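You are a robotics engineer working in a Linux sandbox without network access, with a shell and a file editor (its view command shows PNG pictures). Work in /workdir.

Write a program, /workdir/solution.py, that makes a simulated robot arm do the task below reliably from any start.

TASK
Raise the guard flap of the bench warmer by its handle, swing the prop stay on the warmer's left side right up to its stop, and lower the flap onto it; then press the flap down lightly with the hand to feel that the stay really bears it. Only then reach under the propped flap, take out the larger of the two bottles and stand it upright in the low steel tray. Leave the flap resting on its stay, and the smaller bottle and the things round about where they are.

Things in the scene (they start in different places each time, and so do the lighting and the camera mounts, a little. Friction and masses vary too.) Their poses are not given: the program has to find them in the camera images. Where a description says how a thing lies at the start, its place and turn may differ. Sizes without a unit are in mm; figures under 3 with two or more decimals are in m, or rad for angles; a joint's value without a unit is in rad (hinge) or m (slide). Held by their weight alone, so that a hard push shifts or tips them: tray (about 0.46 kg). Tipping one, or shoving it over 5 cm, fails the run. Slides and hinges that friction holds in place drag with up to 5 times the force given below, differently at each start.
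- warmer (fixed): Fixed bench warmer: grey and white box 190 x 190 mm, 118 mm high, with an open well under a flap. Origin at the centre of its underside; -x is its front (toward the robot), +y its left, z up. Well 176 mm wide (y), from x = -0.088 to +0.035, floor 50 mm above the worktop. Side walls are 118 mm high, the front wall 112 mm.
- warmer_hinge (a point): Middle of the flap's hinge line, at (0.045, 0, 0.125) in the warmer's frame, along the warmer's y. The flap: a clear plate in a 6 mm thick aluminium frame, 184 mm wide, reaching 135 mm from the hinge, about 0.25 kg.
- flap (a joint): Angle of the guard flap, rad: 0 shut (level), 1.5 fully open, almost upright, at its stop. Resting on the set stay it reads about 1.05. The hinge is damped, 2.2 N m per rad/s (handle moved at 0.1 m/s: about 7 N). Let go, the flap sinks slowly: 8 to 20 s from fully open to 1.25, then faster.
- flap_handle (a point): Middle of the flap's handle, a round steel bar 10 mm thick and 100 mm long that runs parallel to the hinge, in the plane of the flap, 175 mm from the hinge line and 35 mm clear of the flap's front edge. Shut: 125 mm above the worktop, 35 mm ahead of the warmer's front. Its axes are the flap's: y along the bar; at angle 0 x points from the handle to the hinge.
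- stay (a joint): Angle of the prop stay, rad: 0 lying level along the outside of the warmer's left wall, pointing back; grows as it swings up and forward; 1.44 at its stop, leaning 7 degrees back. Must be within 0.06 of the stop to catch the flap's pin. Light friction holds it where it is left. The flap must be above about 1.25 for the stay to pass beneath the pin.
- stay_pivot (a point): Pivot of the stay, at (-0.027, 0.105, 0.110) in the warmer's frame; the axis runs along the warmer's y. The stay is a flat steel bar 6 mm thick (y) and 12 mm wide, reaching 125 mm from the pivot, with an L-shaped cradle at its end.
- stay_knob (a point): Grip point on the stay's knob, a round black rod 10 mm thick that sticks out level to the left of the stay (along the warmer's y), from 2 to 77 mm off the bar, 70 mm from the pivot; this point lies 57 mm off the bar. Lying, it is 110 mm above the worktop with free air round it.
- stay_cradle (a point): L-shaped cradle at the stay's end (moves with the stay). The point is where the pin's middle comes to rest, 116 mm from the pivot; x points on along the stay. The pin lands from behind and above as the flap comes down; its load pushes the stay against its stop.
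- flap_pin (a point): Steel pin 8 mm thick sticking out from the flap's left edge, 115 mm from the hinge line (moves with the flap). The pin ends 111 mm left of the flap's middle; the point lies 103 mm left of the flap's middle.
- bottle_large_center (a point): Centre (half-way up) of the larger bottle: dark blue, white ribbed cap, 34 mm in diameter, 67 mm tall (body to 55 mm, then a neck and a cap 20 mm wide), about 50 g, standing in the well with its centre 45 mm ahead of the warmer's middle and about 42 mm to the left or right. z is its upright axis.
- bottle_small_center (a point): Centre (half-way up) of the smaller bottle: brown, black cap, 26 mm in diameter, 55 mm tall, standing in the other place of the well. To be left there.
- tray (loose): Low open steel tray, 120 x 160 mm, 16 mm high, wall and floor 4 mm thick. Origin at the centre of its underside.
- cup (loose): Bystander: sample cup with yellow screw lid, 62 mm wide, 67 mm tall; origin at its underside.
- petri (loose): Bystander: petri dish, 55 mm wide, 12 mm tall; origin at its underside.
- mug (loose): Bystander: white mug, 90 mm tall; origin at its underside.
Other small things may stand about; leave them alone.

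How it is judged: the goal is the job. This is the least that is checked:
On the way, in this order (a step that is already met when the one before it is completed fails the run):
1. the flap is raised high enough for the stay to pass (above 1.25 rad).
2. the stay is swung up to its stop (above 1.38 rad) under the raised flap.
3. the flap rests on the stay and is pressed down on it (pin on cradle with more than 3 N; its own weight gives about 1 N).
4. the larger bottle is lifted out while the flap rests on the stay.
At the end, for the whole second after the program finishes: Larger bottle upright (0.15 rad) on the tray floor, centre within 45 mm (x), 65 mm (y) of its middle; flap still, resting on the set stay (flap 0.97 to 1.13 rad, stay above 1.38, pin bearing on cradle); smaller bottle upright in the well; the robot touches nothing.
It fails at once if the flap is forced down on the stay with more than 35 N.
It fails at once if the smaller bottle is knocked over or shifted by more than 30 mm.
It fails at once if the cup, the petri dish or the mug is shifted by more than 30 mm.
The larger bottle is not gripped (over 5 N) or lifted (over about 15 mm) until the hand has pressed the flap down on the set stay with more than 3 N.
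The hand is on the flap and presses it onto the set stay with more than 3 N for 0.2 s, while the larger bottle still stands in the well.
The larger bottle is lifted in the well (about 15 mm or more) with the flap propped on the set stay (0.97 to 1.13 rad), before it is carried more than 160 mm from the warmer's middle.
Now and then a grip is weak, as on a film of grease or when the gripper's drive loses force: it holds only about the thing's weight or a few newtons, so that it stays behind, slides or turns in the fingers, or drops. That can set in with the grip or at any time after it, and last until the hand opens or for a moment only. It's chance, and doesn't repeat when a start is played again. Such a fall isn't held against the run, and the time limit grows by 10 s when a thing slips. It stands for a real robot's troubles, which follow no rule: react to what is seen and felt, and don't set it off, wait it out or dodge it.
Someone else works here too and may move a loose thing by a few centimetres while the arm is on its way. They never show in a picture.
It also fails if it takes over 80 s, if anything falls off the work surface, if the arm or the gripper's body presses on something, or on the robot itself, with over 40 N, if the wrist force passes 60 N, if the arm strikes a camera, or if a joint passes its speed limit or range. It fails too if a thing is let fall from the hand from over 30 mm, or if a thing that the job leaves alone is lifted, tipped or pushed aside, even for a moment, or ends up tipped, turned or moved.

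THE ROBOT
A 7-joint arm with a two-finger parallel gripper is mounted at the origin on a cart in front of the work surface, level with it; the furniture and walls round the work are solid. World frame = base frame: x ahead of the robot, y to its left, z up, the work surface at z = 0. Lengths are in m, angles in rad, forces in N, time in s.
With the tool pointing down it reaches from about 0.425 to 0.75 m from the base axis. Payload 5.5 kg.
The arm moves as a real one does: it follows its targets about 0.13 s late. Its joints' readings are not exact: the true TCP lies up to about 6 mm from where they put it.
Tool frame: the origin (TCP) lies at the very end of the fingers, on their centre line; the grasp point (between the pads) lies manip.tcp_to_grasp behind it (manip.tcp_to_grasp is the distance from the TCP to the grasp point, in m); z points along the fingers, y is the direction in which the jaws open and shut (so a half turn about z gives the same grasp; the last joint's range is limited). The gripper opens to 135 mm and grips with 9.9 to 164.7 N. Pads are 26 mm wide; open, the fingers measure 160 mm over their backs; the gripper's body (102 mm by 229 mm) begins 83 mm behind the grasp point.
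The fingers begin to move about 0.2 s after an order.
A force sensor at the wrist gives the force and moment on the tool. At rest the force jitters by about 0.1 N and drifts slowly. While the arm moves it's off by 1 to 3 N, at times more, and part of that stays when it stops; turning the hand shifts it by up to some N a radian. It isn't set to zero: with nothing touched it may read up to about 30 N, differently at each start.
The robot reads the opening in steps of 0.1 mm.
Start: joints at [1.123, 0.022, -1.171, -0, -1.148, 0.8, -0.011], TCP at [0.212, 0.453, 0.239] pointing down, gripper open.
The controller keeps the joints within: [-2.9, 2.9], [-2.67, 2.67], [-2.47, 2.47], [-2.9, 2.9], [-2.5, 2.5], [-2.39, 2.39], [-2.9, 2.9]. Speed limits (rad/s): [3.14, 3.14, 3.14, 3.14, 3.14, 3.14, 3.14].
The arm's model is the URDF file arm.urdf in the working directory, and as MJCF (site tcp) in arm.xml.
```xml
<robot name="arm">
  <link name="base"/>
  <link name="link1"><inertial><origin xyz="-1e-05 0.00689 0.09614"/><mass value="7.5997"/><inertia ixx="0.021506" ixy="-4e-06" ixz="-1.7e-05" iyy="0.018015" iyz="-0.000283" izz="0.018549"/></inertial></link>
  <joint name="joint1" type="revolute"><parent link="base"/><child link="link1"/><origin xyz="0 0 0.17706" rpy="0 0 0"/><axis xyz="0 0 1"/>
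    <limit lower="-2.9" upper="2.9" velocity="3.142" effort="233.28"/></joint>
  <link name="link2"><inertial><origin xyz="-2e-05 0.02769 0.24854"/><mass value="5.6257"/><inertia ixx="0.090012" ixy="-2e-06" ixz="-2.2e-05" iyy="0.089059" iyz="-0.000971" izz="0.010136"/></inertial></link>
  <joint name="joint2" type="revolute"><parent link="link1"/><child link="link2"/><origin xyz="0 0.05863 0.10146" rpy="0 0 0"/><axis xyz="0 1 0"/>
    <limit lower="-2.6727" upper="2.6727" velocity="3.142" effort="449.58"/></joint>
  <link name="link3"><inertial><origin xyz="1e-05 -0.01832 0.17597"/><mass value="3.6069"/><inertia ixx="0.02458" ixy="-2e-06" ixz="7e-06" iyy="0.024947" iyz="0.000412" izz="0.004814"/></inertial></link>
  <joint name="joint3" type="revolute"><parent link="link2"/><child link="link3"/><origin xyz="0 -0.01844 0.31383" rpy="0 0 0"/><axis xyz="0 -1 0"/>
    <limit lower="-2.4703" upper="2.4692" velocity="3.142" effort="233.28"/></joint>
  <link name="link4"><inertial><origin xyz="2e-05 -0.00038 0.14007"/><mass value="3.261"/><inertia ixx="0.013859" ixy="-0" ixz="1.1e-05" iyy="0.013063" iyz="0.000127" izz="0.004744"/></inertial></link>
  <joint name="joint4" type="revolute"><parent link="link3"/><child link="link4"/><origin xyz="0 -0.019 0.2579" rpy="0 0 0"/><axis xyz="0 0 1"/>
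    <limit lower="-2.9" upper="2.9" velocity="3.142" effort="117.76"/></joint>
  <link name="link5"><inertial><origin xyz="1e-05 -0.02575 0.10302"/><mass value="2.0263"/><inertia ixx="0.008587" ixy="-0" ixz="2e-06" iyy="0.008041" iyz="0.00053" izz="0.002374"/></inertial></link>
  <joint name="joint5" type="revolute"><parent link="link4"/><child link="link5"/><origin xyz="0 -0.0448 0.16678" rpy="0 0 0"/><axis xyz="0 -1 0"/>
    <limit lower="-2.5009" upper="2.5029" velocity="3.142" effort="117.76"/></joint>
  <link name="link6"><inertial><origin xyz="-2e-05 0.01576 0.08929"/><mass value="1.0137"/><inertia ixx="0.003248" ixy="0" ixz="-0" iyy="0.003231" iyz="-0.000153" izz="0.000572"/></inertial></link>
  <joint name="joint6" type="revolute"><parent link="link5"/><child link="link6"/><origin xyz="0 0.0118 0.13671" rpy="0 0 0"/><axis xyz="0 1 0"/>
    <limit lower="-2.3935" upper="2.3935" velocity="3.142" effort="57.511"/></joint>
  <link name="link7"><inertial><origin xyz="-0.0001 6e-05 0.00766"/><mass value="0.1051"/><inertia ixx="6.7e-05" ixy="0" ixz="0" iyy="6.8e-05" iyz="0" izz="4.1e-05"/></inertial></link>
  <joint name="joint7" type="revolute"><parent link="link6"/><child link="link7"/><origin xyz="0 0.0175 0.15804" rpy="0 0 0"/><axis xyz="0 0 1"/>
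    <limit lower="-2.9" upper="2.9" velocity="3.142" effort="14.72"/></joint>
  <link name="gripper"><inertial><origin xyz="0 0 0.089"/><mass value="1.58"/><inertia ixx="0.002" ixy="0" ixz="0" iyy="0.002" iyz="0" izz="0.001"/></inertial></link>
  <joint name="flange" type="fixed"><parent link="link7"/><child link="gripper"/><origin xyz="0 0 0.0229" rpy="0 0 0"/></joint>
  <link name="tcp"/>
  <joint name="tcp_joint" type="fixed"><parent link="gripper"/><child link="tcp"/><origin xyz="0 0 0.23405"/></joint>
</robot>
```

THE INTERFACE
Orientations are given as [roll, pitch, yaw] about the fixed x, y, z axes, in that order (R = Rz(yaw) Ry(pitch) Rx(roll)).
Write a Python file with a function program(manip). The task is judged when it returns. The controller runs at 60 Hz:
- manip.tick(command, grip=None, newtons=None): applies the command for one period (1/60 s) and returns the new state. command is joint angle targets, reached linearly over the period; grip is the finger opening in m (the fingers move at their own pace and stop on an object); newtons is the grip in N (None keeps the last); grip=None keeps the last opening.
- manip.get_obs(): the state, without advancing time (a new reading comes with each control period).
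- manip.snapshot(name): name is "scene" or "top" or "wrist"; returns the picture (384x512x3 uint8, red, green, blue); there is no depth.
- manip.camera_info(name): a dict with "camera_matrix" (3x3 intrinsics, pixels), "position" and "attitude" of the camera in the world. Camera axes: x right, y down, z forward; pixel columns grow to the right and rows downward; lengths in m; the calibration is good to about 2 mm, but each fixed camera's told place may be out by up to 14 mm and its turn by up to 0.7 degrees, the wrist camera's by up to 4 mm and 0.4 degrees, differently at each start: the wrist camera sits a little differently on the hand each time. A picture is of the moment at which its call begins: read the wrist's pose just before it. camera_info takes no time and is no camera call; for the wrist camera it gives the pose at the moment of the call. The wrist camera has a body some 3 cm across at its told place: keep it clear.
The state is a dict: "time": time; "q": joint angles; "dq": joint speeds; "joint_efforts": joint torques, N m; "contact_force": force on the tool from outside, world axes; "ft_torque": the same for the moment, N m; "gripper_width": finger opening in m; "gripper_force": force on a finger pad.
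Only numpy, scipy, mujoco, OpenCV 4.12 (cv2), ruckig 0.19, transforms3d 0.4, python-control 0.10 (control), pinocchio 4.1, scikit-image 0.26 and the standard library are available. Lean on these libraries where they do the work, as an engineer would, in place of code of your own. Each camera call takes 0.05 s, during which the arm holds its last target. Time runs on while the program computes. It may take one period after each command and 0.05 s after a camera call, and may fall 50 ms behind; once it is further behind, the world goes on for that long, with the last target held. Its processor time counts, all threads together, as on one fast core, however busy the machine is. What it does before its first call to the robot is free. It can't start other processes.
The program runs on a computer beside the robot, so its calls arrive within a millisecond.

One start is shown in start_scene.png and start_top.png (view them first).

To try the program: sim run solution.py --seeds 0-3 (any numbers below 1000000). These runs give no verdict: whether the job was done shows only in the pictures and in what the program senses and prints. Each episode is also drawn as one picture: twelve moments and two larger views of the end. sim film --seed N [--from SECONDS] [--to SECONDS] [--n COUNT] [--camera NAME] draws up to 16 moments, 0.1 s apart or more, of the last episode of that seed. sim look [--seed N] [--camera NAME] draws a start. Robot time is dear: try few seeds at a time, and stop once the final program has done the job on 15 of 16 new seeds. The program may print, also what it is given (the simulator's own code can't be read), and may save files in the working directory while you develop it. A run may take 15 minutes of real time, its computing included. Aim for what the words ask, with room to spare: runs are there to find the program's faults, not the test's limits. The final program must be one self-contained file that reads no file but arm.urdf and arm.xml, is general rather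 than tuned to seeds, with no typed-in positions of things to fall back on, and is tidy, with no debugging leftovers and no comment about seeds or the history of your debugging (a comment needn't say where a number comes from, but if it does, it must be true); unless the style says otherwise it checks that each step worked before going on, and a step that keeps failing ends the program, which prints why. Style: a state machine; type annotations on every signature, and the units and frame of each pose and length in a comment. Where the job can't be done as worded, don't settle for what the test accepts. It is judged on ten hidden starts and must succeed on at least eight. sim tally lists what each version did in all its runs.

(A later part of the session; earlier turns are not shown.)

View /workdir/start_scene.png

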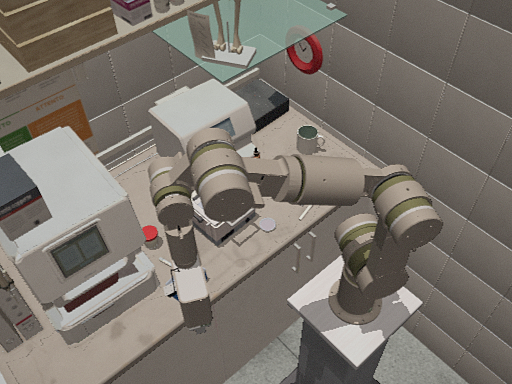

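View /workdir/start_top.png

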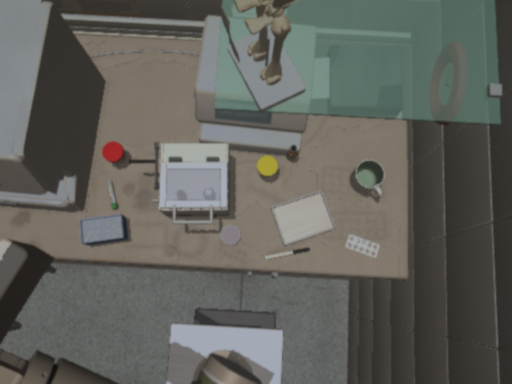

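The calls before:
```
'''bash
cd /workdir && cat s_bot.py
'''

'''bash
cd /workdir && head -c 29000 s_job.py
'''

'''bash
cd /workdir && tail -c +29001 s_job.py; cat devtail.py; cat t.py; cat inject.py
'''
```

```text
# The larger bottle as a stack of cone slices: (z, radius) in m at both ends, whether it may
# look blue and how surely it does. The label covers part of the second; the last is the cap.
BOTTLE_SLICES = (((0.002, 0.0152), (0.006, 0.0165), 1.0, 1.0),
                 ((0.006, 0.0165), (0.035, 0.0165), 1.0, 0.2),
                 ((0.035, 0.0165), (0.0465, 0.0165), 1.0, 1.0),
                 ((0.0465, 0.0165), (0.054, 0.0100), 1.0, 1.0),
                 ((0.0588, 0.0100), (0.067, 0.0100), 0.0, 0.0))
WORST_MISFIT = 0.6  # beyond this, what is seen is not the bottle


def blueness(view: View) -> Array:
    """0..1 for each pixel: whether it has the larger bottle's colour, in light or shade."""
    red, green, blue = np.moveaxis(view.smooth, -1, 0)
    excess = (blue - np.maximum(red, green)) / (blue + 10)
    lighting = np.median(excess[view.clear > 0][::7])
    return np.clip((excess - lighting - 0.22) / 0.10, 0, 1)


def standing(x: float, y: float, floor: float) -> Array:
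    """World pose of the bottle (origin at its base, z its axis) upright at (x, y, floor) m."""
    return pose((x, y, floor))


def lying(x: float, y: float, heading: float, floor: float) -> Array:
    """World pose of the bottle lying with its body's middle over (x, y), cap toward `heading`."""
    middle = flat_pose(x, y, heading) @ pose((0, 0, floor + BOTTLE_RADIUS), rotation((0, np.pi / 2, 0)))
    return advanced(middle, -BOTTLE_BODY / 2)


def middle_of(bottle: Array) -> Array:
    """Middle of the bottle's body (m), in the frame in which its pose is given."""
    return apply(bottle, (0, 0, BOTTLE_BODY / 2))


def is_upright(bottle: Array) -> bool:
    """Whether the world pose has the bottle nearer standing than lying."""
    return bool(bottle[2, 2] > 0.7)


def underside(bottle: Array) -> float:
    """World height (m) of the bottle's lowest point."""
    upright = bottle[2, 2]
    return bottle[2, 3] + min(0, BOTTLE_BODY * upright) - BOTTLE_RADIUS * np.sqrt(max(0, 1 - upright ** 2))


class BottlePatch:
    """The part of a view round a world point (m), to be compared with poses of the bottle."""

    ZOOM = 2
    CORNERS = np.array([[(radius * np.cos(turn), radius * np.sin(turn), z)
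                         for z, radius in piece[:2] for turn in np.arange(0, 2 * np.pi, np.pi / 12)]
                        for piece in BOTTLE_SLICES])  # m, bottle frame

    def __init__(self, view: View, around: Array, clear: Array) -> None:
        self.view = view
        half = int(0.06 * view.matrix[0, 0] / np.linalg.norm(around - view.camera[:3, 3]))
        self.corner = view.pixels(around) - half
        crop = np.c_[np.eye(2), -self.corner] * self.ZOOM
        blue, clear = (cv2.warpAffine(layer.astype(np.float32), crop, (2 * half * self.ZOOM,) * 2)
                       for layer in (blueness(view), clear))
        blue = cv2.dilate(blue, np.ones((3, 3)))  # blur lets the bright surroundings eat into it
        self.costs = np.dstack([-blue * clear, (1 - blue) * clear]) / (float((blue * clear).sum()) + 1)

    def misfit(self, bottle: Array) -> float:
        """Blue that the pose leaves out plus blue that it lacks, as a share of all blue."""
        pixels = (self.view.pixels(apply(bottle, self.CORNERS)) - self.corner) * self.ZOOM
        eye = apply(np.linalg.inv(bottle), self.view.camera[:3, 3])
        drawing = np.zeros_like(self.costs)
        for index in np.argsort(-np.abs(self.CORNERS[:, :, 2].mean(axis=1) - eye[2])):
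            hull = cv2.convexHull(np.round(16 * pixels[index]).astype(np.int32))
            cv2.fillConvexPoly(drawing, hull, BOTTLE_SLICES[index][2:], shift=4)
        return 1 + float(np.vdot(drawing, self.costs))

    def fit(self, build: Callable[[Array], Array], steps: Vector) -> tuple[Array, float]:
        """The best of the world poses build(x), x within a few `steps` of zero, and its misfit."""
        simplex = np.vstack([np.zeros(len(steps)), np.eye(len(steps))]) - 0.25
        best = minimize(lambda x: self.misfit(build(x * steps)), simplex[0], method="Nelder-Mead",
                        options={"initial_simplex": simplex, "xatol": 0.03, "fatol": 0.002, "maxfev": 90})
        return build(best.x * steps), float(best.fun)

    def fit_resting(self, start: Array) -> tuple[Array, float]:
        """Fit the bottle by sliding and turning it on its floor, from the world pose `start`."""
        if is_upright(start):
            return self.fit(lambda x: shifted(start, (*x, 0)), (0.006, 0.006))
        middle = middle_of(start)
        centred = shifted(start, -middle)
        return self.fit(lambda x: pose(middle + (*x[:2], 0), rotation((0, 0, x[2]))) @ centred, (0.006, 0.006, 0.25))


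class Bench:
    """The warmer and the tray as found, and what follows from their places."""

    def __init__(self, warmer: Array, tray: Array) -> None:
        self.warmer = warmer  # world pose
        self.tray = tray  # world x, y (m) and yaw (rad)

    def in_warmer_frame(self, point: Vector) -> Array:
        return apply(np.linalg.inv(self.warmer), point)

    def in_well(self, point: Vector) -> bool:
        """Whether a world point (m) is in or above the well."""
        x, y, _ = self.in_warmer_frame(point)
        return bool(WELL_FRONT < x < WELL_BACK and abs(y) < WELL_SIDE)

    def in_tray(self, point: Vector, margin: float = 0.0) -> bool:
        """Whether a world point (m) is above the tray, at least `margin` m inside its outline."""
        return bool(np.all(np.abs(apply(np.linalg.inv(flat_pose(*self.tray)), point)[:2]) < TRAY_HALF - margin))

    def patch(self, view: View, around: Array) -> BottlePatch:
        """The part of a view round a world point (m), less what the warmer's front wall hides."""
        clear = view.clear.copy()
        if self.in_well(around):
            wall = [(x, y, WELL_RIM + 0.002) for x, y in
                    ((WELL_FRONT + 0.002, -0.1), (WELL_FRONT + 0.002, 0.1), (-0.15, 0.1), (-0.15, -0.1))]
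            cv2.fillConvexPoly(clear, view.pixels(apply(self.warmer, wall)).astype(np.int32), 0)
        return BottlePatch(view, around, clear)

    def find_bottle(self, view: View, may_lie: bool) -> Array | None:
        """World pose of the larger bottle, if the view shows it."""
        blue = (blueness(view) > 0.5).astype(np.uint8) * view.clear
        _, _, stats, centres = cv2.connectedComponentsWithStats(cv2.dilate(blue, np.ones((9, 9))))
        fits = []
        for index in 1 + np.argsort(-stats[1:, cv2.CC_STAT_AREA])[:3]:
            ray = view.camera[:3, :3] @ np.linalg.solve(view.matrix, (*centres[index], 1))
            if stats[index, cv2.CC_STAT_AREA] > 250 and ray[2] < -0.2:
                fits += self.explain_blob(view, ray, may_lie)
        bottle, misfit = min(fits, key=lambda fit: fit[1], default=(None, np.inf))
        return bottle if misfit < WORST_MISFIT else None

    def explain_blob(self, view: View, ray: Array, may_lie: bool) -> list[tuple[Array, float]]:
        """Fitted world poses, with their misfits, for a blue blob in the world direction `ray`."""
        def at(height: float) -> Array:
            return view.camera[:3, 3] + ray * (height - view.camera[2, 3]) / ray[2]

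        floor = WELL_FLOOR if self.in_well(at(WELL_RIM)) else TRAY_FLOOR * self.in_tray(at(0.02))
        upright, flat = at(floor + 0.035), at(floor + BOTTLE_RADIUS)
        if np.any(np.abs(upright[:2] - REACH_MIDDLE) > np.add(REACH_HALF, 0.07)):
            return []
        patch = self.patch(view, upright)
        starts = [standing(*upright[:2], floor)]
        if may_lie:
            heading = min(np.arange(0, np.pi, 0.26), key=lambda a: patch.misfit(lying(*flat[:2], a, floor)))
            starts += [lying(*flat[:2], heading + turn, floor) for turn in (0, np.pi)]
        fits = [patch.fit_resting(start) for start in starts]
        print('   blob',[(round(b[2,2]),round(m,2)) for b,m in fits]) #DBG
        return [(bottle, misfit) for bottle, misfit in fits if view.frames(apply(bottle, patch.CORNERS))]


class Clearance:
    """Distances from the hand, opened for the bottle, to the propped warmer and the tray."""

    def __init__(self, bench: Bench, small_y: float, opening: float) -> None:
        """The smaller bottle stands at `small_y` (m, warmer frame); the jaws are `opening` m apart."""
        def box(frame: Array, low: Vector, high: Vector) -> Array:
            """A box as a pose whose three axes are scaled to its half sizes (m)."""
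            return frame @ pose(np.add(low, high) / 2, np.diag(np.subtract(high, low) / 2))

        tool, warmer, tray = np.eye(4), bench.warmer, flat_pose(*bench.tray)
        flap = warmer @ pose(FLAP.pivot, rotation((0, FLAP_PROPPED, 0)))
        hand = [box(tool, (-0.051, -0.115, -0.234), (0.051, 0.115, -0.0945)),  # body
                box(tool, (-0.020, -0.075, -0.0945), (0.020, 0.075, -0.080)),  # finger slides
                box(tool, (0.050, -0.040, -0.212), (0.104, -0.006, -0.178))]  # camera
        things = [box(np.eye(4), (-2, -2, -1), (2, 2, 0)),  # worktop
                  box(warmer, (-0.095, -0.095, 0), (0.095, 0.095, WELL_FLOOR)),
                  box(warmer, (-0.095, -0.095, 0), (WELL_FRONT, 0.095, WELL_RIM)),
                  box(warmer, (WELL_BACK, -0.095, 0), (0.095, 0.095, 0.118)),
                  box(warmer, (-0.035, 0.100, 0.100), (0.000, 0.110, 0.240)),  # stay
                  box(warmer, (-0.025, 0.110, 0.172), (-0.011, 0.186, 0.186)),  # knob
                  box(warmer, (-0.058, small_y - 0.014, 0), (-0.032, small_y + 0.014, 0.105)),
                  box(flap, (-0.135, -0.092, -0.004), (0, 0.111, 0.004)),
                  box(flap, (-0.180, -0.055, -0.005), (0, 0.055, 0.005)),  # handle
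                  box(tray, (*-TRAY_HALF, 0), (*TRAY_HALF, TRAY_FLOOR))]
        for side in (-1, 1):
            x, y = side * TRAY_HALF
            hand.append(box(tool, (-0.013, side * BOTTLE_RADIUS, -0.08), (0.013, side * (opening / 2 + 0.012), 0)))
            things += [box(warmer, (-0.095, side * WELL_SIDE, 0), (0.095, side * 0.095, 0.118)),
                       box(tray, (x, -y, 0), (x - side * 0.004, y, TRAY_RIM)),
                       box(tray, (-x, y, 0), (x, y - side * 0.004, TRAY_RIM))]
        self.hand, self.things = (np.array(boxes) for boxes in zip(*product(hand, things)))

    def at(self, tool: Array) -> float:
        """Least gap (m) at a world pose of the tool, by separating axes; negative on overlap."""
        parts = tool @ self.hand
        halves = np.concatenate([parts[:, :3, :3], self.things[:, :3, :3]], axis=2).transpose(0, 2, 1)
        units = halves / np.linalg.norm(halves, axis=2, keepdims=True)
        axes = np.concatenate([units, np.cross(units[:, :3, None], units[:, None, 3:]).reshape(-1, 9, 3)], axis=1)
        apart = np.abs(axes @ (parts - self.things)[:, :3, 3:])[..., 0]
        spread = np.abs(axes @ halves.transpose(0, 2, 1)).sum(axis=2)
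        length = np.linalg.norm(axes, axis=2)
        return float(np.where(length > 0.01, (apart - spread) / np.maximum(length, 0.01), -1).max(axis=1).min())

    def along(self, route: Sequence[Array]) -> float:
        """Least gap (m) on straight legs through world poses of one attitude."""
        return min(self.at(step) for start, end in pairwise(route) for step in np.linspace(start, end, 6))
```

```text
# ------------------------------------------------------------------ levers

class Hold:
    """The hand on a lever's bar. It follows the bar's arc and gives way to forces off that arc."""

    YIELD = 0.0007  # m/s per N
    SLACK = 4.0  # N, force off the arc that is borne without giving way
    LAG = 0.15  # s, by which the hand trails its target

    def __init__(self, arm: Arm, warmer: Array, lever: Lever, angle: float) -> None:
        self.arm, self.warmer, self.lever = arm, warmer, lever
        self.start = self.aim = angle  # rad, where the hand took hold and where it is sent
        self.angle = angle  # rad, where the bar was last felt
        self.offset = np.zeros(2)  # m, correction outward from the pivot and along the bar
        self.drag = 0.0  # N, typical resistance on the last turn
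        self.caught = False  # whether the fingers have closed on the bar

    @property
    def force(self) -> Array:
        """Force on the hand (N, warmer frame)."""
        return self.arm.force @ self.warmer[:3, :3]

    def resistance(self, sign: float) -> float:
        """Force (N) against turning the lever up (sign 1) or down (sign -1)."""
        return float(-sign * self.force @ self.lever.forward(self.angle))

    def tick(self) -> None:
        lever = self.lever
        axes = np.array([lever.outward(self.aim), (0, 1, 0)])
        force = axes @ self.force
        excess = force - np.clip(force, -self.SLACK, self.SLACK)
        self.offset = np.clip(self.offset + TICK * self.YIELD * excess, -0.01, 0.01)
        # As it turns between the pads, the bar rolls toward the finger tips.
        depth = BAR_DEPTH - 0.8 * abs(self.aim - self.start) * BAR / 2
        self.arm.tick(self.warmer @ shifted(lever.grasp(self.aim, depth), self.offset @ axes))

        # The bar is where its arc crosses the plane midway between the jaws.
        x, _, z = apply(np.linalg.inv(self.warmer) @ self.arm.tool, (0, 0, -depth)) - lever.pivot
        self.angle = float(np.arctan2(z, lever.heading * x))
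        jaws = lever.attitude[:, 1]
        slope = jaws @ lever.forward(self.angle)
        if abs(slope) > 0.4:
            self.angle += (np.hypot(x, z) / lever.radius - 1) * (jaws @ lever.outward(self.angle)) / slope

    def check(self) -> None:
        if abs(self.arm.width - BAR) > 0.004:
            raise StepFailed(f"the bar is not in the grip (opening {self.arm.width * 1000:.0f} mm)")
        if np.linalg.norm(self.force) > 40:
            raise StepFailed("the lever is stuck")

    def close(self) -> None:
        self.arm.tare()
        self.arm.fingers(0.0, self.lever.newtons)
        for _ in range(60):
            self.tick()
            if self.arm.width < BAR + 0.001:
                break
        for _ in range(4):
            self.tick()
        self.check()
        self.caught = True

    def turn_to(self, goal: float, speed: float, newtons: float) -> None:
        """Turn to `goal` rad at a mean bar speed of `speed` m/s, or until `newtons` N resist."""
        start, sign, drags = self.aim, np.sign(goal - self.aim), []
        count = round((0.3 + abs(goal - start) * self.lever.radius / speed) / TICK)
        for fraction in np.minimum(np.arange(count + 10) / count, 1):
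            self.aim = start + (goal - start) * (1 - np.cos(np.pi * fraction)) / 2
            self.tick()
            self.check()
            drags.append(self.resistance(sign))
            if drags[-1] > newtons:
                self.aim -= sign * abs(self.aim - self.angle) / 2
                break
        self.drag = float(np.median(drags))

    def turn_until_blocked(self, limit: float, speed: float, newtons: float) -> None:
        """Creep toward `limit` rad at `speed` m/s until the lever resists with `newtons` N."""
        sign, felt = np.sign(limit - self.aim), 0
        while felt < 3:
            if sign * (limit - self.aim) < 0:
                raise StepFailed(f"nothing stops the lever up to {self.angle:.2f} rad")
            self.aim += sign * speed * TICK / self.lever.radius
            self.tick()
            self.check()
            felt = felt + 1 if self.resistance(sign) > newtons else 0
        self.aim -= sign * speed * self.LAG / self.lever.radius
        self.tick()

    def press_down(self, newtons: float, seconds: float) -> None:
        """Press the lever down with `newtons` N and check that it bears them without sinking."""
        before, forces = self.angle, []
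        for _ in range(round(seconds / TICK)):
            forces.append(self.resistance(-1))
            self.aim += np.clip(forces[-1] - newtons, -4, 4) * 0.5 * self.YIELD * TICK / self.lever.radius
            self.tick()
            self.check()
        if np.median(forces) < 0.75 * newtons or before - self.angle > 0.015:
            raise StepFailed("the flap gives way when pressed")

    def release(self) -> None:
        self.arm.fingers(0.04, self.lever.newtons)
        for _ in range(40):
            self.arm.tick()
            if self.arm.width > 0.022:
                break


# ------------------------------------------------------------------ the job

class State(Enum):
    SURVEY = auto()
    RAISE_FLAP = auto()
    SET_STAY = auto()
    LOWER_AND_PRESS = auto()
    FIND_BOTTLE = auto()
    PICK_BOTTLE = auto()
    PLACE_BOTTLE = auto()
    CHECK_RESULT = auto()
    DONE = auto()


@dataclass
class Pick:
    """How the bottle is taken: world poses of the tool."""

    approach: list[Array]  # ends where the hand goes straight onto the bottle
    grasp: Array
    lift: list[Array]  # ends clear of the warmer
    opening: float  # m, of the fingers on the way in and out


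class Job:
    """The state machine. Each state does one step, checks it and names the next state."""

    ATTEMPTS = 6  # most times that one state is tried
    STANDOFF = 0.065  # m, back along the fingers from a grasp
    BOTTLE_TILT = 0.63  # rad, the hand's lean that clears both the flap and the front wall
    BOTTLE_NEWTONS = 25.0  # N
    STEEPEST = 0.97  # rad, most that the hand can lean while it stands the bottle down

    bench: Bench  # set by the survey
    bottle: Array  # world pose of the larger bottle as last seen
    pick: Pick  # how the bottle was last taken
    held: Array  # pose of the bottle in the tool frame while it is held

    def __init__(self, manip: Any, kinematics: Kinematics) -> None:
        self.arm = Arm(manip, kinematics)
        self.eyes = Eyes(self.arm)
        self.flap = self.stay = 0.0  # rad, as last known
        self.flap_time = 0.0  # s, when the flap was last let go; 0 while it is still shut
        self.stay_set = False
        self.small_y: float | None = None  # m, warmer frame, known once the well has been seen

    def run(self) -> None:
        # Each state's step, and the state that follows if that step fails.
        table = {State.SURVEY: (self.survey, State.SURVEY),
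                 State.RAISE_FLAP: (self.raise_flap, State.RAISE_FLAP),
                 State.SET_STAY: (self.set_stay, State.RAISE_FLAP),
                 State.LOWER_AND_PRESS: (self.lower_and_press, State.LOWER_AND_PRESS),
                 State.FIND_BOTTLE: (self.find_bottle, State.FIND_BOTTLE),
                 State.PICK_BOTTLE: (self.pick_bottle, State.PICK_BOTTLE),
                 State.PLACE_BOTTLE: (self.place_bottle, State.FIND_BOTTLE),
                 State.CHECK_RESULT: (self.check_result, State.FIND_BOTTLE)}
        state, visits = State.SURVEY, Counter()
        while state is not State.DONE:
            visits[state] += 1
            if visits[state] > self.ATTEMPTS:
                print(f"Giving up: {state.name} has been tried {self.ATTEMPTS} times.")
                return
            step, fallback = table[state]
            try:
                state = step()
            except StepFailed as failure:
                print(f"{self.now:.1f} s: {state.name} failed: {failure}.")
                state = fallback
        print(f"{self.now:.1f} s: the flap is propped and the bottle stands in the tray.")

    @property
    def now(self) -> float:
        return float(self.arm.state["time"])

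    @property
    def warmer(self) -> Array:
        """World pose of the warmer."""
        return self.bench.warmer

    def look_from(self, *goals: Array, speed: float = 0.3) -> View:
        """Move through world poses, come to rest and take a wrist picture."""
        if goals:
            self.arm.move(*goals, speed=speed)
        self.arm.settle()
        return self.eyes.look()

    def survey(self) -> State:
        """Find the warmer and the tray from above, then measure the warmer from close by."""
        top = self.eyes.look("top")
        guess, score = find_plan(top, WARMER_PLAN, 0.122, REACH_MIDDLE, REACH_HALF,
                                 np.arange(-0.8, 0.81, 0.04), 0.003)
        if score < 0.35:
            raise StepFailed("the warmer is not in the top picture")
        rough = flat_pose(*guess)
        footprint = [(x, y, 0.12) for x, y in ((-0.14, -0.1), (0.1, -0.1), (0.1, 0.2), (-0.14, 0.2))]
        cv2.fillConvexPoly(top.clear, top.pixels(apply(rough, footprint)).astype(np.int32), 0)
        tray, score = find_plan(top, TRAY_PLAN, TRAY_RIM, REACH_MIDDLE, REACH_HALF,
                                np.arange(-1.6, 1.6, 0.08), 0.003)
        if score < 0.3:
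            raise StepFailed("the tray is not in the top picture")

        views = [self.look_from(rough @ pose((-0.010, 0.035, 0.240), jaws_across(0.2)))]
        self.arm.fingers(0.1)
        views.append(self.look_from(rough @ pose((-0.030, 0.110, 0.230), jaws_along(0.4))))
        views.append(self.look_from(rough @ pose((-0.130, 0.040, 0.200), FLAP.attitude)))
        guess, _ = find_plan(views[0], WARMER_PLAN, 0.124, guess, (0.04, 0.04),
                             guess[2] + np.arange(-0.1, 0.11, 0.02))
        stay, _ = find_angle(views[1], flat_pose(*guess), knob_rods, np.arange(0, 0.7, 0.03), 0.0)
        warmer, self.stay, support = self.eyes.calibrate(views, guess, stay)
        if support < 0.45:
            raise StepFailed("the wrist pictures do not agree on the warmer's place")
        self.bench = Bench(warmer, tray)
        self.arm.fingers(0.034)
        return State.RAISE_FLAP

    def route_to(self, lever: Lever, angle: float) -> list[Array]:
        """World poses that lead round the flap to where the hand goes straight onto a bar."""
        def beside_handle(y: float, attitude: Array) -> Array:
            x, _, z = advanced(FLAP.grasp(self.flap), -self.STANDOFF)[:3, 3]
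            return self.warmer @ pose((x, y, z), attitude)

        route = [advanced(self.arm.target, -0.045)]
        at_stay = self.bench.in_warmer_frame(self.arm.target[:3, 3])[1] > STAY.pivot[1]
        if at_stay != (lever is STAY):
            route.append(beside_handle(STAY.pivot[1] + STAY.grip_y, STAY.attitude))
        return route + [self.warmer @ advanced(lever.grasp(angle), -self.STANDOFF)]

    def locate_handle(self) -> float:
        """Go before the sinking flap's handle, look at it and foresee its angle (rad) on arrival."""
        lowest = FLAP_PROPPED if self.stay_set else 0.0
        expected = max(sunk(self.flap, SINK_RATE, self.now + 1.5 - self.flap_time), lowest)
        self.arm.fingers(0.06)
        view = self.look_from(*self.route_to(FLAP, expected))
        angles = np.arange(max(expected - 0.5, 0), min(expected + 0.4, FLAP.stop), 0.008)
        seen, score = find_angle(view, self.warmer, handle_rods, angles, expected)
        print('flap',self.flap,expected,seen,score) #DBG
        if score < 0.3:
            raise StepFailed("the flap's handle is not in the picture")
        return max(sunk(seen, SINK_RATE, 1.3), min(seen, lowest))

    def take_handle(self) -> Hold:
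        """Put the open fingers round the flap's handle."""
        angle = self.locate_handle() if self.flap_time else 0.0
        grasp = self.warmer @ FLAP.grasp(angle)
        self.arm.fingers(0.06 if angle > 0.35 else 0.034)  # when low, the plate's edge is near
        self.arm.move(advanced(grasp, -0.045), grasp, speed=0.12, overlap=0.6)
        self.arm.settle()
        return Hold(self.arm, self.warmer, FLAP, angle)

    def let_go_of_handle(self, hold: Hold) -> None:
        hold.release()
        if hold.caught:
            self.flap, self.flap_time = float(np.clip(hold.angle, 0, FLAP.stop)), self.now

    def raise_flap(self) -> State:
        """Lift the flap by its handle until its stop is felt."""
        hold = self.take_handle()
        try:
            hold.close()
            hold.turn_to(max(hold.aim, FLAP.stop - 0.02), 0.07, 28.0)
            hold.turn_until_blocked(FLAP.stop + 0.09, 0.010, 5.0)
            print('raised',hold.aim,hold.angle,hold.offset) #DBG
        finally:
            self.let_go_of_handle(hold)
        if self.flap < FLAP.stop - 0.07:
            raise StepFailed(f"the flap stopped at {self.flap:.2f} rad")
        return State.SET_STAY

    def set_stay(self) -> State:
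        """Swing the stay up by its knob until its stop is felt."""
        self.arm.fingers(0.032)
        view = self.look_from(*self.route_to(STAY, self.stay))
        seen, score = find_angle(view, self.warmer, knob_rods, np.arange(0, STAY.stop + 0.01, 0.02), self.stay)
        print('stay',self.stay,seen,score) #DBG
        if score < 0.3:
            raise StepFailed("the stay's knob is not in the picture")
        if abs(seen - self.stay) > 0.12:
            self.stay = seen
            self.arm.move(self.warmer @ advanced(STAY.grasp(seen), -self.STANDOFF))
        self.arm.move(self.warmer @ STAY.grasp(self.stay), speed=0.15)
        self.arm.settle()
        hold = Hold(self.arm, self.warmer, STAY, self.stay)
        try:
            hold.close()
            hold.turn_to(max(hold.aim, STAY.stop - 0.02), 0.07, 22.0)
            hold.turn_until_blocked(STAY.stop + 0.3, 0.009, max(hold.drag, 4.0) + 5.0)
            print('stay set',hold.aim,hold.angle,hold.offset,hold.drag) #DBG
        finally:
            hold.release()
            self.stay = float(np.clip(hold.angle, 0, STAY.stop))
        if self.stay < STAY.stop - 0.13:
            raise StepFailed(f"the stay stopped at {self.stay:.2f} rad")
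        self.stay_set = True
        return State.LOWER_AND_PRESS

    def lower_and_press(self) -> State:
        """Lower the flap by its handle onto the stay, and press to feel that the stay bears it."""
        if not self.stay_set:
            return State.RAISE_FLAP
        hold = self.take_handle()
        try:
            hold.close()
            if hold.aim > FLAP_PROPPED + 0.05:
                hold.turn_to(FLAP_PROPPED + 0.045, 0.04, 11.0)
            hold.turn_until_blocked(FLAP_PROPPED - 0.08, 0.004, 4.5)
            hold.press_down(5.5, 0.8)
            print('pressed',hold.aim,hold.angle,hold.offset,hold.resistance(-1)) #DBG
            if abs(hold.angle - FLAP_PROPPED) > 0.05:
                raise StepFailed(f"the flap rests at {hold.angle:.2f} rad, not in the stay's cradle")
        except StepFailed:
            # With a sound grip on the handle, the fault is the stay's.
            self.stay_set = abs(self.arm.width - BAR) > 0.004
            raise
        finally:
            self.let_go_of_handle(hold)
        self.arm.move(advanced(self.arm.target, -0.05))
        return State.FIND_BOTTLE

    def well_view(self) -> Array:
        """World pose of the tool that looks into the well from the front."""
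        return self.warmer @ pose((-0.120, 0, 0.245), jaws_across(0.3))

    def bench_view(self) -> Array:
        """World pose of the tool that overlooks the bench from the warmer to the tray."""
        return self.warmer @ pose((-0.140, -0.170, 0.240), jaws_across(0.25))

    def find_bottle(self) -> State:
        """Look for the larger bottle: first in the well and, once it has been handled, round about."""
        self.arm.fingers(BOTTLE_OPENING)
        if self.small_y is None:
            clear = self.warmer @ pose((-0.125, 0, 0.300), jaws_across(0.3))
            routes = [[clear, self.well_view()]]
        elif self.bench.in_well(middle_of(self.bottle)):
            routes = [[self.well_view()], [self.bench_view()]]
        else:
            routes = [[self.bench_view()], [self.well_view()]]
        for route in routes:
            view = self.look_from(*route)
            bottle = self.bench.find_bottle(view, may_lie=self.small_y is not None)
            if bottle is not None and not self.bench.in_well(middle_of(bottle)):
                self.find_tray(view)
            if bottle is not None:
                self.bottle = bottle
                if self.small_y is None:
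                    self.small_y = -0.042 * np.sign(self.bench.in_warmer_frame(middle_of(bottle))[1])
                return State.PICK_BOTTLE
        raise StepFailed("the larger bottle is not to be seen")

    def find_tray(self, view: View) -> bool:
        """Update the tray's place, which may have changed by some cm, if the view shows it."""
        tray = self.bench.tray
        tray, score = find_plan(view, TRAY_PLAN, TRAY_RIM, tray, (0.08, 0.08), tray[2] + np.arange(-0.5, 0.51, 0.05))
        print('tray',self.bench.tray,tray,score) #DBG
        if score > 0.3:
            self.bench.tray = tray
        return score > 0.3

    def grasps(self) -> list[Array]:
        """Reachable world poses of the tool that hold the bottle, the best first."""
        middle = middle_of(self.bottle)
        ahead = bearing(self.warmer[:, 0] if self.bench.in_well(middle) else middle)
        # Options: the hand's yaw and tilt (rad), the spot on the bottle's axis (m from its
        # base) and how far the finger tips go past that spot (m).
        if is_upright(self.bottle):
            options = list(product(ahead + np.array([0, 0.2, -0.2, 0.5, -0.5, 1.0, -1.0]),
                                   self.BOTTLE_TILT + np.array([0, -0.08, 0.08, -0.16, 0.16, -0.35]),
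                                   [0.043], [0.0115]))
        else:
            # Leaning toward its base lets the hand stand the bottle up in one go.
            base = bearing(-self.bottle[:, 2])
            spots = [0.036, 0.045, 0.020], [0.005, 0.001, -0.002]
            options = [*product([base], [0.72, 0.62, 0.0, 0.25, 0.45], *spots),
                       *product([base + np.pi], [0.0, 0.25], *spots)]
        grasps = [advanced(pose(apply(self.bottle, (0, 0, spot)), rotation((0, 0, yaw)) @ jaws_across(tilt)), depth)
                  for yaw, tilt, spot, depth in options
                  if abs(wrapped(yaw - ahead)) < (1.05 if tilt > 0.3 else 2.4)]
        return [grasp for grasp in grasps if within_reach(grasp)]

    def pick_with(self, grasp: Array, opening: float) -> Pick:
        """The way to a grasp (world pose) and away from it with the bottle."""
        x, y, _ = self.bench.in_warmer_frame(middle_of(self.bottle))
        near = advanced(grasp, -self.STANDOFF)
        raised = shifted(grasp, (0, 0, (WELL_RIM + 0.015 if y > -0.14 else 0.07) - underside(self.bottle)))
        if not self.bench.in_well(middle_of(self.bottle)):
            return Pick([shifted(near, (0, 0, 0.17 - near[2, 3])), near], grasp, [raised], opening)
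        above = advanced(grasp, (0.17 - grasp[2, 3]) / grasp[2, 2])
        # It rises close behind the front wall, away from the flap, and then crosses the wall.
        stops = (WELL_FRONT + (0.03 if is_upright(self.bottle) else 0.055), -0.12)
        lift = [shifted(raised, self.warmer[:3, 0] * min(stop - x, 0)) for stop in stops]
        return Pick([above, near], grasp, lift, opening)

    def plan_pick(self) -> Pick | None:
        """The first pick with room to spare, or else the roomiest; None if the hand cannot get in."""
        best, widest = None, 0.0
        for opening in (BOTTLE_OPENING, TIGHT_OPENING):
            clearance = Clearance(self.bench, self.small_y, opening)
            for grasp in self.grasps():
                if clearance.at(grasp) <= widest:
                    continue
                pick = self.pick_with(grasp, opening)
                gap = clearance.along([*pick.approach, grasp, *pick.lift])
                if gap > 0.0035:
                    print('plan',gap,opening,self.bench.in_warmer_frame(middle_of(self.bottle)),self.bottle[:3,2],grasp[:3,2]) #DBG
                    return pick
                if gap > widest + 0.0005:
                    best, widest = pick, gap
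        print('plan tight',widest,self.bench.in_warmer_frame(middle_of(self.bottle)),self.bottle[:3,2]) #DBG
        if best is None:
            print(f"{self.now:.1f} s: there is no room for the hand round the bottle.")
        return best

    def aim_at_bottle(self) -> Pick | None:
        """Bring the hand before the bottle and look again; None if it cannot be taken there."""
        pick = self.plan_pick()
        for _ in range(3):
            if pick is None:
                break
            near = np.abs(pick.approach[-1] - self.arm.target).max() < 0.04
            view = self.look_from(*(pick.approach[-1:] if near else pick.approach))
            before = self.bottle
            bottle, misfit = self.bench.patch(view, middle_of(before)).fit_resting(before)
            print('aim',misfit) #DBG
            if misfit > WORST_MISFIT:
                break
            self.bottle = bottle
            pick = self.plan_pick()
            if np.linalg.norm((bottle - before)[:3, 3]) < 0.007:
                return pick
        return None

    def grip_is_sound(self) -> bool:
        """Whether the fingers are on the bottle's body and press as ordered."""
        return (abs(self.arm.width - 2 * BOTTLE_RADIUS) < 0.004
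                and self.arm.state["gripper_force"] > 0.5 * self.BOTTLE_NEWTONS)

    def watch_grip(self) -> None:
        if not self.grip_is_sound():
            raise StepFailed(f"the grip on the bottle gave way (opening {self.arm.width * 1000:.0f} mm)")

    def measure_slip(self, view: View) -> float:
        """Update where the bottle sits in the hand. Returns how far (m) it moved; inf if it is gone."""
        if self.arm.width < 0.012:
            return np.inf
        tool, before = self.arm.tool, self.held
        patch = self.bench.patch(view, middle_of(tool @ before))

        def slipped(x: Array) -> Array:
            return tool @ pose((x[0], 0, x[1]), rotation((0, x[2], 0))) @ before

        bottle, misfit = patch.fit(slipped, (0.006, 0.006, 0.1))
        print('slip',patch.misfit(tool @ before),misfit,(np.linalg.inv(tool)@bottle-before)[:3,3],(np.linalg.inv(tool)@bottle)[:3,2]-before[:3,2]) #DBG
        if misfit > WORST_MISFIT:
            return np.inf
        if patch.misfit(tool @ before) - misfit < 0.12:
            return 0.0
        self.held = np.linalg.inv(tool) @ bottle
        return float(np.linalg.norm((self.held - before)[:3, 3]))

    def set_down(self, goal: Array) -> None:
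        """Lower the held bottle, near the tool's world pose `goal`, until the floor is felt."""
        self.arm.move(shifted(goal, (0, 0, 0.008)), speed=0.12)
        self.arm.settle()
        self.arm.tare()
        for height in np.arange(0.008, -0.012, -0.008 * TICK):
            self.arm.tick(shifted(goal, (0, 0, height)))
            if self.arm.force[2] > 2.0:
                return
        print('no floor') #DBG

    def let_go_of_bottle(self, opening: float) -> None:
        """Open the fingers to `opening` m and draw them back."""
        self.arm.fingers(opening)
        self.arm.wait(0.45)
        self.arm.move(advanced(self.arm.target, -0.075), speed=0.2)

    def pick_bottle(self) -> State:
        """Grip the bottle, see that it follows a short lift, and lift it clear."""
        pick = self.aim_at_bottle()
        if pick is None:
            return State.FIND_BOTTLE
        self.pick = pick
        self.arm.fingers(pick.opening)
        try:
            self.arm.move(advanced(pick.grasp, -0.05), pick.grasp, speed=0.08, overlap=0.6)
            self.arm.settle()
            self.held = np.linalg.inv(self.arm.tool) @ self.bottle
            self.held[1, 3] = 0  # the jaws centre it
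            self.arm.fingers(0.0, self.BOTTLE_NEWTONS)
            self.arm.wait(0.5)
            self.watch_grip()
            for goal in (shifted(pick.grasp, (0, 0, 0.014)), pick.lift[0]):
                self.arm.move(goal, speed=0.12, watch=self.watch_grip)
                if self.measure_slip(self.look_from()) > 0.008:
                    raise StepFailed("the bottle slipped in the fingers")
        except StepFailed:
            if self.arm.tool[2, 3] > pick.grasp[2, 3] + 0.004 and self.measure_slip(self.look_from()) < np.inf:
                sag = underside(self.bottle) - underside(pick.grasp @ self.held)
                self.set_down(shifted(pick.grasp, (0, 0, max(sag, 0))))
            self.let_go_of_bottle(pick.opening)
            raise
        return State.PLACE_BOTTLE

    def tray_pose(self) -> Array:
        """World pose of the tool that puts the held bottle in the tray's middle.

        The bottle stands if the hand's lean allows. If not it lies, base away from the
        robot, so that it can be taken again with a better grip.
        """
        x, y, _ = self.bench.tray
        axis = self.held[:3, 2]
        lean = float(np.arctan2(-axis[0], -axis[2]))
        ahead = bearing((x, y))
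        if 0 <= lean < self.STEEPEST:
            options = [(ahead + turn, lean) for turn in np.arange(0, 1.0, 0.1)]
        elif -self.STEEPEST < lean < 0:
            options = [(ahead + np.pi + turn, lean) for turn in np.arange(0.4, 1.0, 0.1)]
        elif lean < 0:
            options = [(ahead, lean + np.pi / 2)]
        else:
            options = [(ahead + 2.5, lean - np.pi / 2)]
        for yaw, tilt in options:
            goal = pose(attitude=rotation((0, 0, yaw)) @ jaws_across(tilt))
            bottle = goal @ self.held
            goal[:3, 3] = (x, y, TRAY_FLOOR) - np.r_[middle_of(bottle)[:2], underside(bottle)]
            if within_reach(goal):
                break
        return goal

    def route_to_tray(self) -> list[Array]:
        """World poses that take the lifted bottle round the warmer to just above the tray."""
        route = [self.arm.target, *self.pick.lift[1:]]
        goal = self.tray_pose()
        _, y, _ = self.bench.in_warmer_frame(middle_of(route[-1] @ self.held))
        if y > -0.14:
            corner = shifted(route[-1], self.warmer[:3, 1] * (-0.14 - y))
            facing = wrapped(bearing(corner[:, 3]) - yaw_of(corner))
            corner[:3, :3] = rotation((0, 0, np.clip(facing, -0.3, 0.3))) @ corner[:3, :3]
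            route.append(corner)
        if np.linalg.norm(turn_between(route[-1], goal)) > 0.9:
            # The hand's body needs room to swing round.
            x, y, _ = self.bench.in_warmer_frame(goal[:3, 3])
            spot = apply(self.warmer, (x, min(y, -0.26), 0.16))
            route += [pose(spot, route[-1][:3, :3]), pose(spot, goal[:3, :3])]
        return [*route[1:], shifted(goal, (0, 0, 0.045))]

    def place_bottle(self) -> State:
        """Carry the bottle round the warmer, find the tray again and set the bottle down in it."""
        try:
            view = self.look_from(*self.route_to_tray(), speed=0.25)
            if self.measure_slip(view) == np.inf:
                raise StepFailed("the bottle was lost on the way")
            if not self.find_tray(view):
                print("The tray is hard to see from here; keeping to its place in the top picture.")
            goal = self.tray_pose()
            if np.linalg.norm((goal - self.arm.target)[:2, 3]) > 0.012:
                self.arm.move(shifted(goal, (0, 0, 0.035)))
            self.set_down(goal)
        finally:
            self.bottle = self.arm.tool @ self.held
            self.let_go_of_bottle(0.07)
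        return State.CHECK_RESULT if is_upright(self.bottle) else State.FIND_BOTTLE

    def check_result(self) -> State:
        """See that the bottle stands well inside the tray."""
        view = self.look_from()
        self.find_tray(view)
        bottle = self.bench.find_bottle(view, may_lie=True)
        if bottle is None or not is_upright(bottle):
            raise StepFailed("the bottle is not standing")
        print('final',apply(np.linalg.inv(flat_pose(*self.bench.tray)),bottle[:3,3])) #DBG
        if not self.bench.in_tray(bottle[:3, 3], BOTTLE_RADIUS + 0.004):
            raise StepFailed("the bottle is not on the tray's floor")
        return State.DONE


def program(manip: Any) -> None:
    cv2.setNumThreads(1)
    Job(manip, Kinematics()).run()
```

```text


_program=program
def program(manip):
    import pickle,sys,traceback
    np.set_printoptions(precision=4,suppress=True,linewidth=150)
    log=[];rec=[];J={}
    class P:
        tcp_to_grasp=manip.tcp_to_grasp
        def __getattr__(s,n): return getattr(manip,n)
        def tick(s,c,grip=None,newtons=None):
            o=manip.tick(c,grip=grip,newtons=newtons); f=sys._getframe(2); names=[]
            while f and len(names)<4: names.append(f.f_code.co_name); f=f.f_back
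            log.append((np.array(c),o,grip,J['j'].arm.force.copy(),names)); return o
    look=Eyes.look
    def lk(s,name='wrist'):
        v=look(s,name); rec.append((name,s.arm.state['time'],v.image,v.matrix,v.camera,v.clear.copy(),v.q,v.width,sys._getframe(2).f_code.co_name)); return v
    Eyes.look=lk
    cal=Eyes.calibrate
    def cl(s,views,guess,stay):
        r=cal(s,views,guess,stay); print('cal',guess,stay,'->',r[0][:2,3],np.arctan2(r[0][1,0],r[0][0,0]).round(4),np.round(r[1:],3),(s.mount-s.told_mount)[:3,3],s.arm.joint_error); return r
    Eyes.calibrate=cl
    run=Job.run
    def rn(s): J['j']=s; run(s)
    Job.run=rn
    try: _program(P())
    except BaseException: print(traceback.format_exc()[-600:])
    Eyes.look=look;Eyes.calibrate=cal;Job.run=run
    j=J['j']; name='r%05d'%(abs(int(log[0][1]['contact_force'][0]*1e5))%100000); print('saved',name)
    pickle.dump(dict(rec=rec,log=log,warmer=j.warmer,tray=j.bench.tray,mount=j.eyes.mount,told=j.eyes.told_mount,je=j.arm.joint_error),open(f'd/{name}.pkl','wb'))
from solution import *
import pickle,glob,io,contextlib
np.set_printoptions(precision=3,suppress=True,linewidth=170); k=Kinematics()
for fn in sorted(glob.glob('d/r*.pkl')):
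    d=pickle.load(open(fn,'rb')); V=[View(*r[2:8]) for r in d['rec']]; tags=[r[8] for r in d['rec']]; A=0;b=0;n=0
    for v in V[1:]:
        s=v.smooth; m=((s[...,0]>2.2*s[...,1])&(s[...,0]>50)&(s[...,0]>2.2*s[...,2])&(s[...,1]<1.25*s[...,2]+4)).astype(np.uint8); N,L,st,c=cv2.connectedComponentsWithStats(m)
        if N<2: continue
        i=1+st[1:,4].argmax()
        if st[i,4]<900 or (cv2.dilate((L==i).astype(np.uint8),np.ones((5,5)))*(1-v.clear)).any() or st[i,4]<.7*st[i,2]*st[i,3]: continue
        r=v.camera[:3,:3]@np.linalg.solve(v.matrix,(*c[i],1)); r/=np.linalg.norm(r); P=np.eye(3)-np.outer(r,r); A=A+P;b=b+P@v.camera[:3,3];n+=1
    out=f'{fn} red {np.linalg.solve(A,b) if n>2 else None}'
    B=Bench(d['warmer'],d['tray'])
    if 'place_bottle' in tags and 'aim_at_bottle' in tags:
        v=V[tags.index('place_bottle')]; out+=' tray %.2f'%find_plan(v,TRAY_PLAN,TRAY_RIM,d['tray'],(.08,.08),d['tray'][2]+np.arange(-.5,.51,.05))[1]
        v=V[tags.index('find_bottle')]; out+=' none %.2f'%find_plan(v,TRAY_PLAN,TRAY_RIM,(.38,.15),(.04,.08),np.arange(-.5,.51,.05))[1]
        i=tags.index('pick_bottle'); v=V[i]
        class Ar: width=.033; tool=k.tool(v.q+d['je'])
        j=Job.__new__(Job); j.arm=Ar; j.bench=B; res=[]
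        with contextlib.redirect_stdout(io.StringIO()):
            bot=B.find_bottle(V[i-2],False)
            for dz in (0,.008,.014):
                j.held=np.linalg.inv(Ar.tool)@shifted(bot,(0,0,.014+dz)); j.held[1,3]=0; res.append(j.measure_slip(v))
        out+=f' slip {np.array(res)}'
    print(out)
c=pickle.load(open('d/survey2.pkl','rb'))[0][0][2]; outs=[]
for s in range(100,171):
    im=cv2.imread(f'd/t{s}.png')[...,::-1].copy()
    v=View(im,c['camera_matrix'],pose(c['position'],euler2mat(*c['attitude'])),np.ones((384,512),np.uint8),None,0)
    a,sa=find_plan(v,WARMER_PLAN,.122,REACH_MIDDLE,REACH_HALF,np.arange(-.8,.81,.04),.003)
    P=v.pixels(apply(flat_pose(*a),[(x,y,.12) for x,y in ((-.14,-.1),(.1,-.1),(.1,.2),(-.14,.2))])); cv2.fillConvexPoly(v.clear,P.astype(np.int32),0)
    b,sb=find_plan(v,TRAY_PLAN,.016,REACH_MIDDLE,REACH_HALF,np.arange(-1.6,1.6,.08),.003)
    cv2.fillConvexPoly(v.clear,v.pixels(apply(flat_pose(*b),[(x,y,.016) for x,y in ((-.07,-.09),(.07,-.09),(.07,.09),(-.07,.09))])).astype(np.int32),0)
    b2,s2=find_plan(v,TRAY_PLAN,.016,REACH_MIDDLE,REACH_HALF,np.arange(-1.6,1.6,.08),.003)
    outs.append(np.r_[s,a,sa,b,sb,b2,s2])
o=np.array(outs);print(o.min(0),o.max(0)); print(o[np.argsort(o[:,8]-o[:,12])[:6]])
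import sys
s=open('dev.py').read()
s=s.replace("            o=manip.tick(c,grip=grip,newtons=newtons);","            grip=FAULT(J['j'],grip)\n            o=manip.tick(c,grip=grip,newtons=newtons);")
s+='''
def _stack():
    import sys
    f=sys._getframe(); n=[]
    while f: n.append(f.f_code.co_name); f=f.f_back
    return n
_F={}
def once(key,j,cond,dur):
    if key not in _F and cond(): _F[key]=j.now; print('INJECT',key,round(j.now,1))
    return key in _F and j.now<_F[key]+dur
def FAULT(j,grip):
    if j.now<1: _F.clear(); return grip
    st=_stack(); P=lambda:j.bench.in_warmer_frame(j.arm.tool[:3,3])
'''+sys.argv[1]+'''
    return grip
'''
open('fault.py','w').write(s)
```

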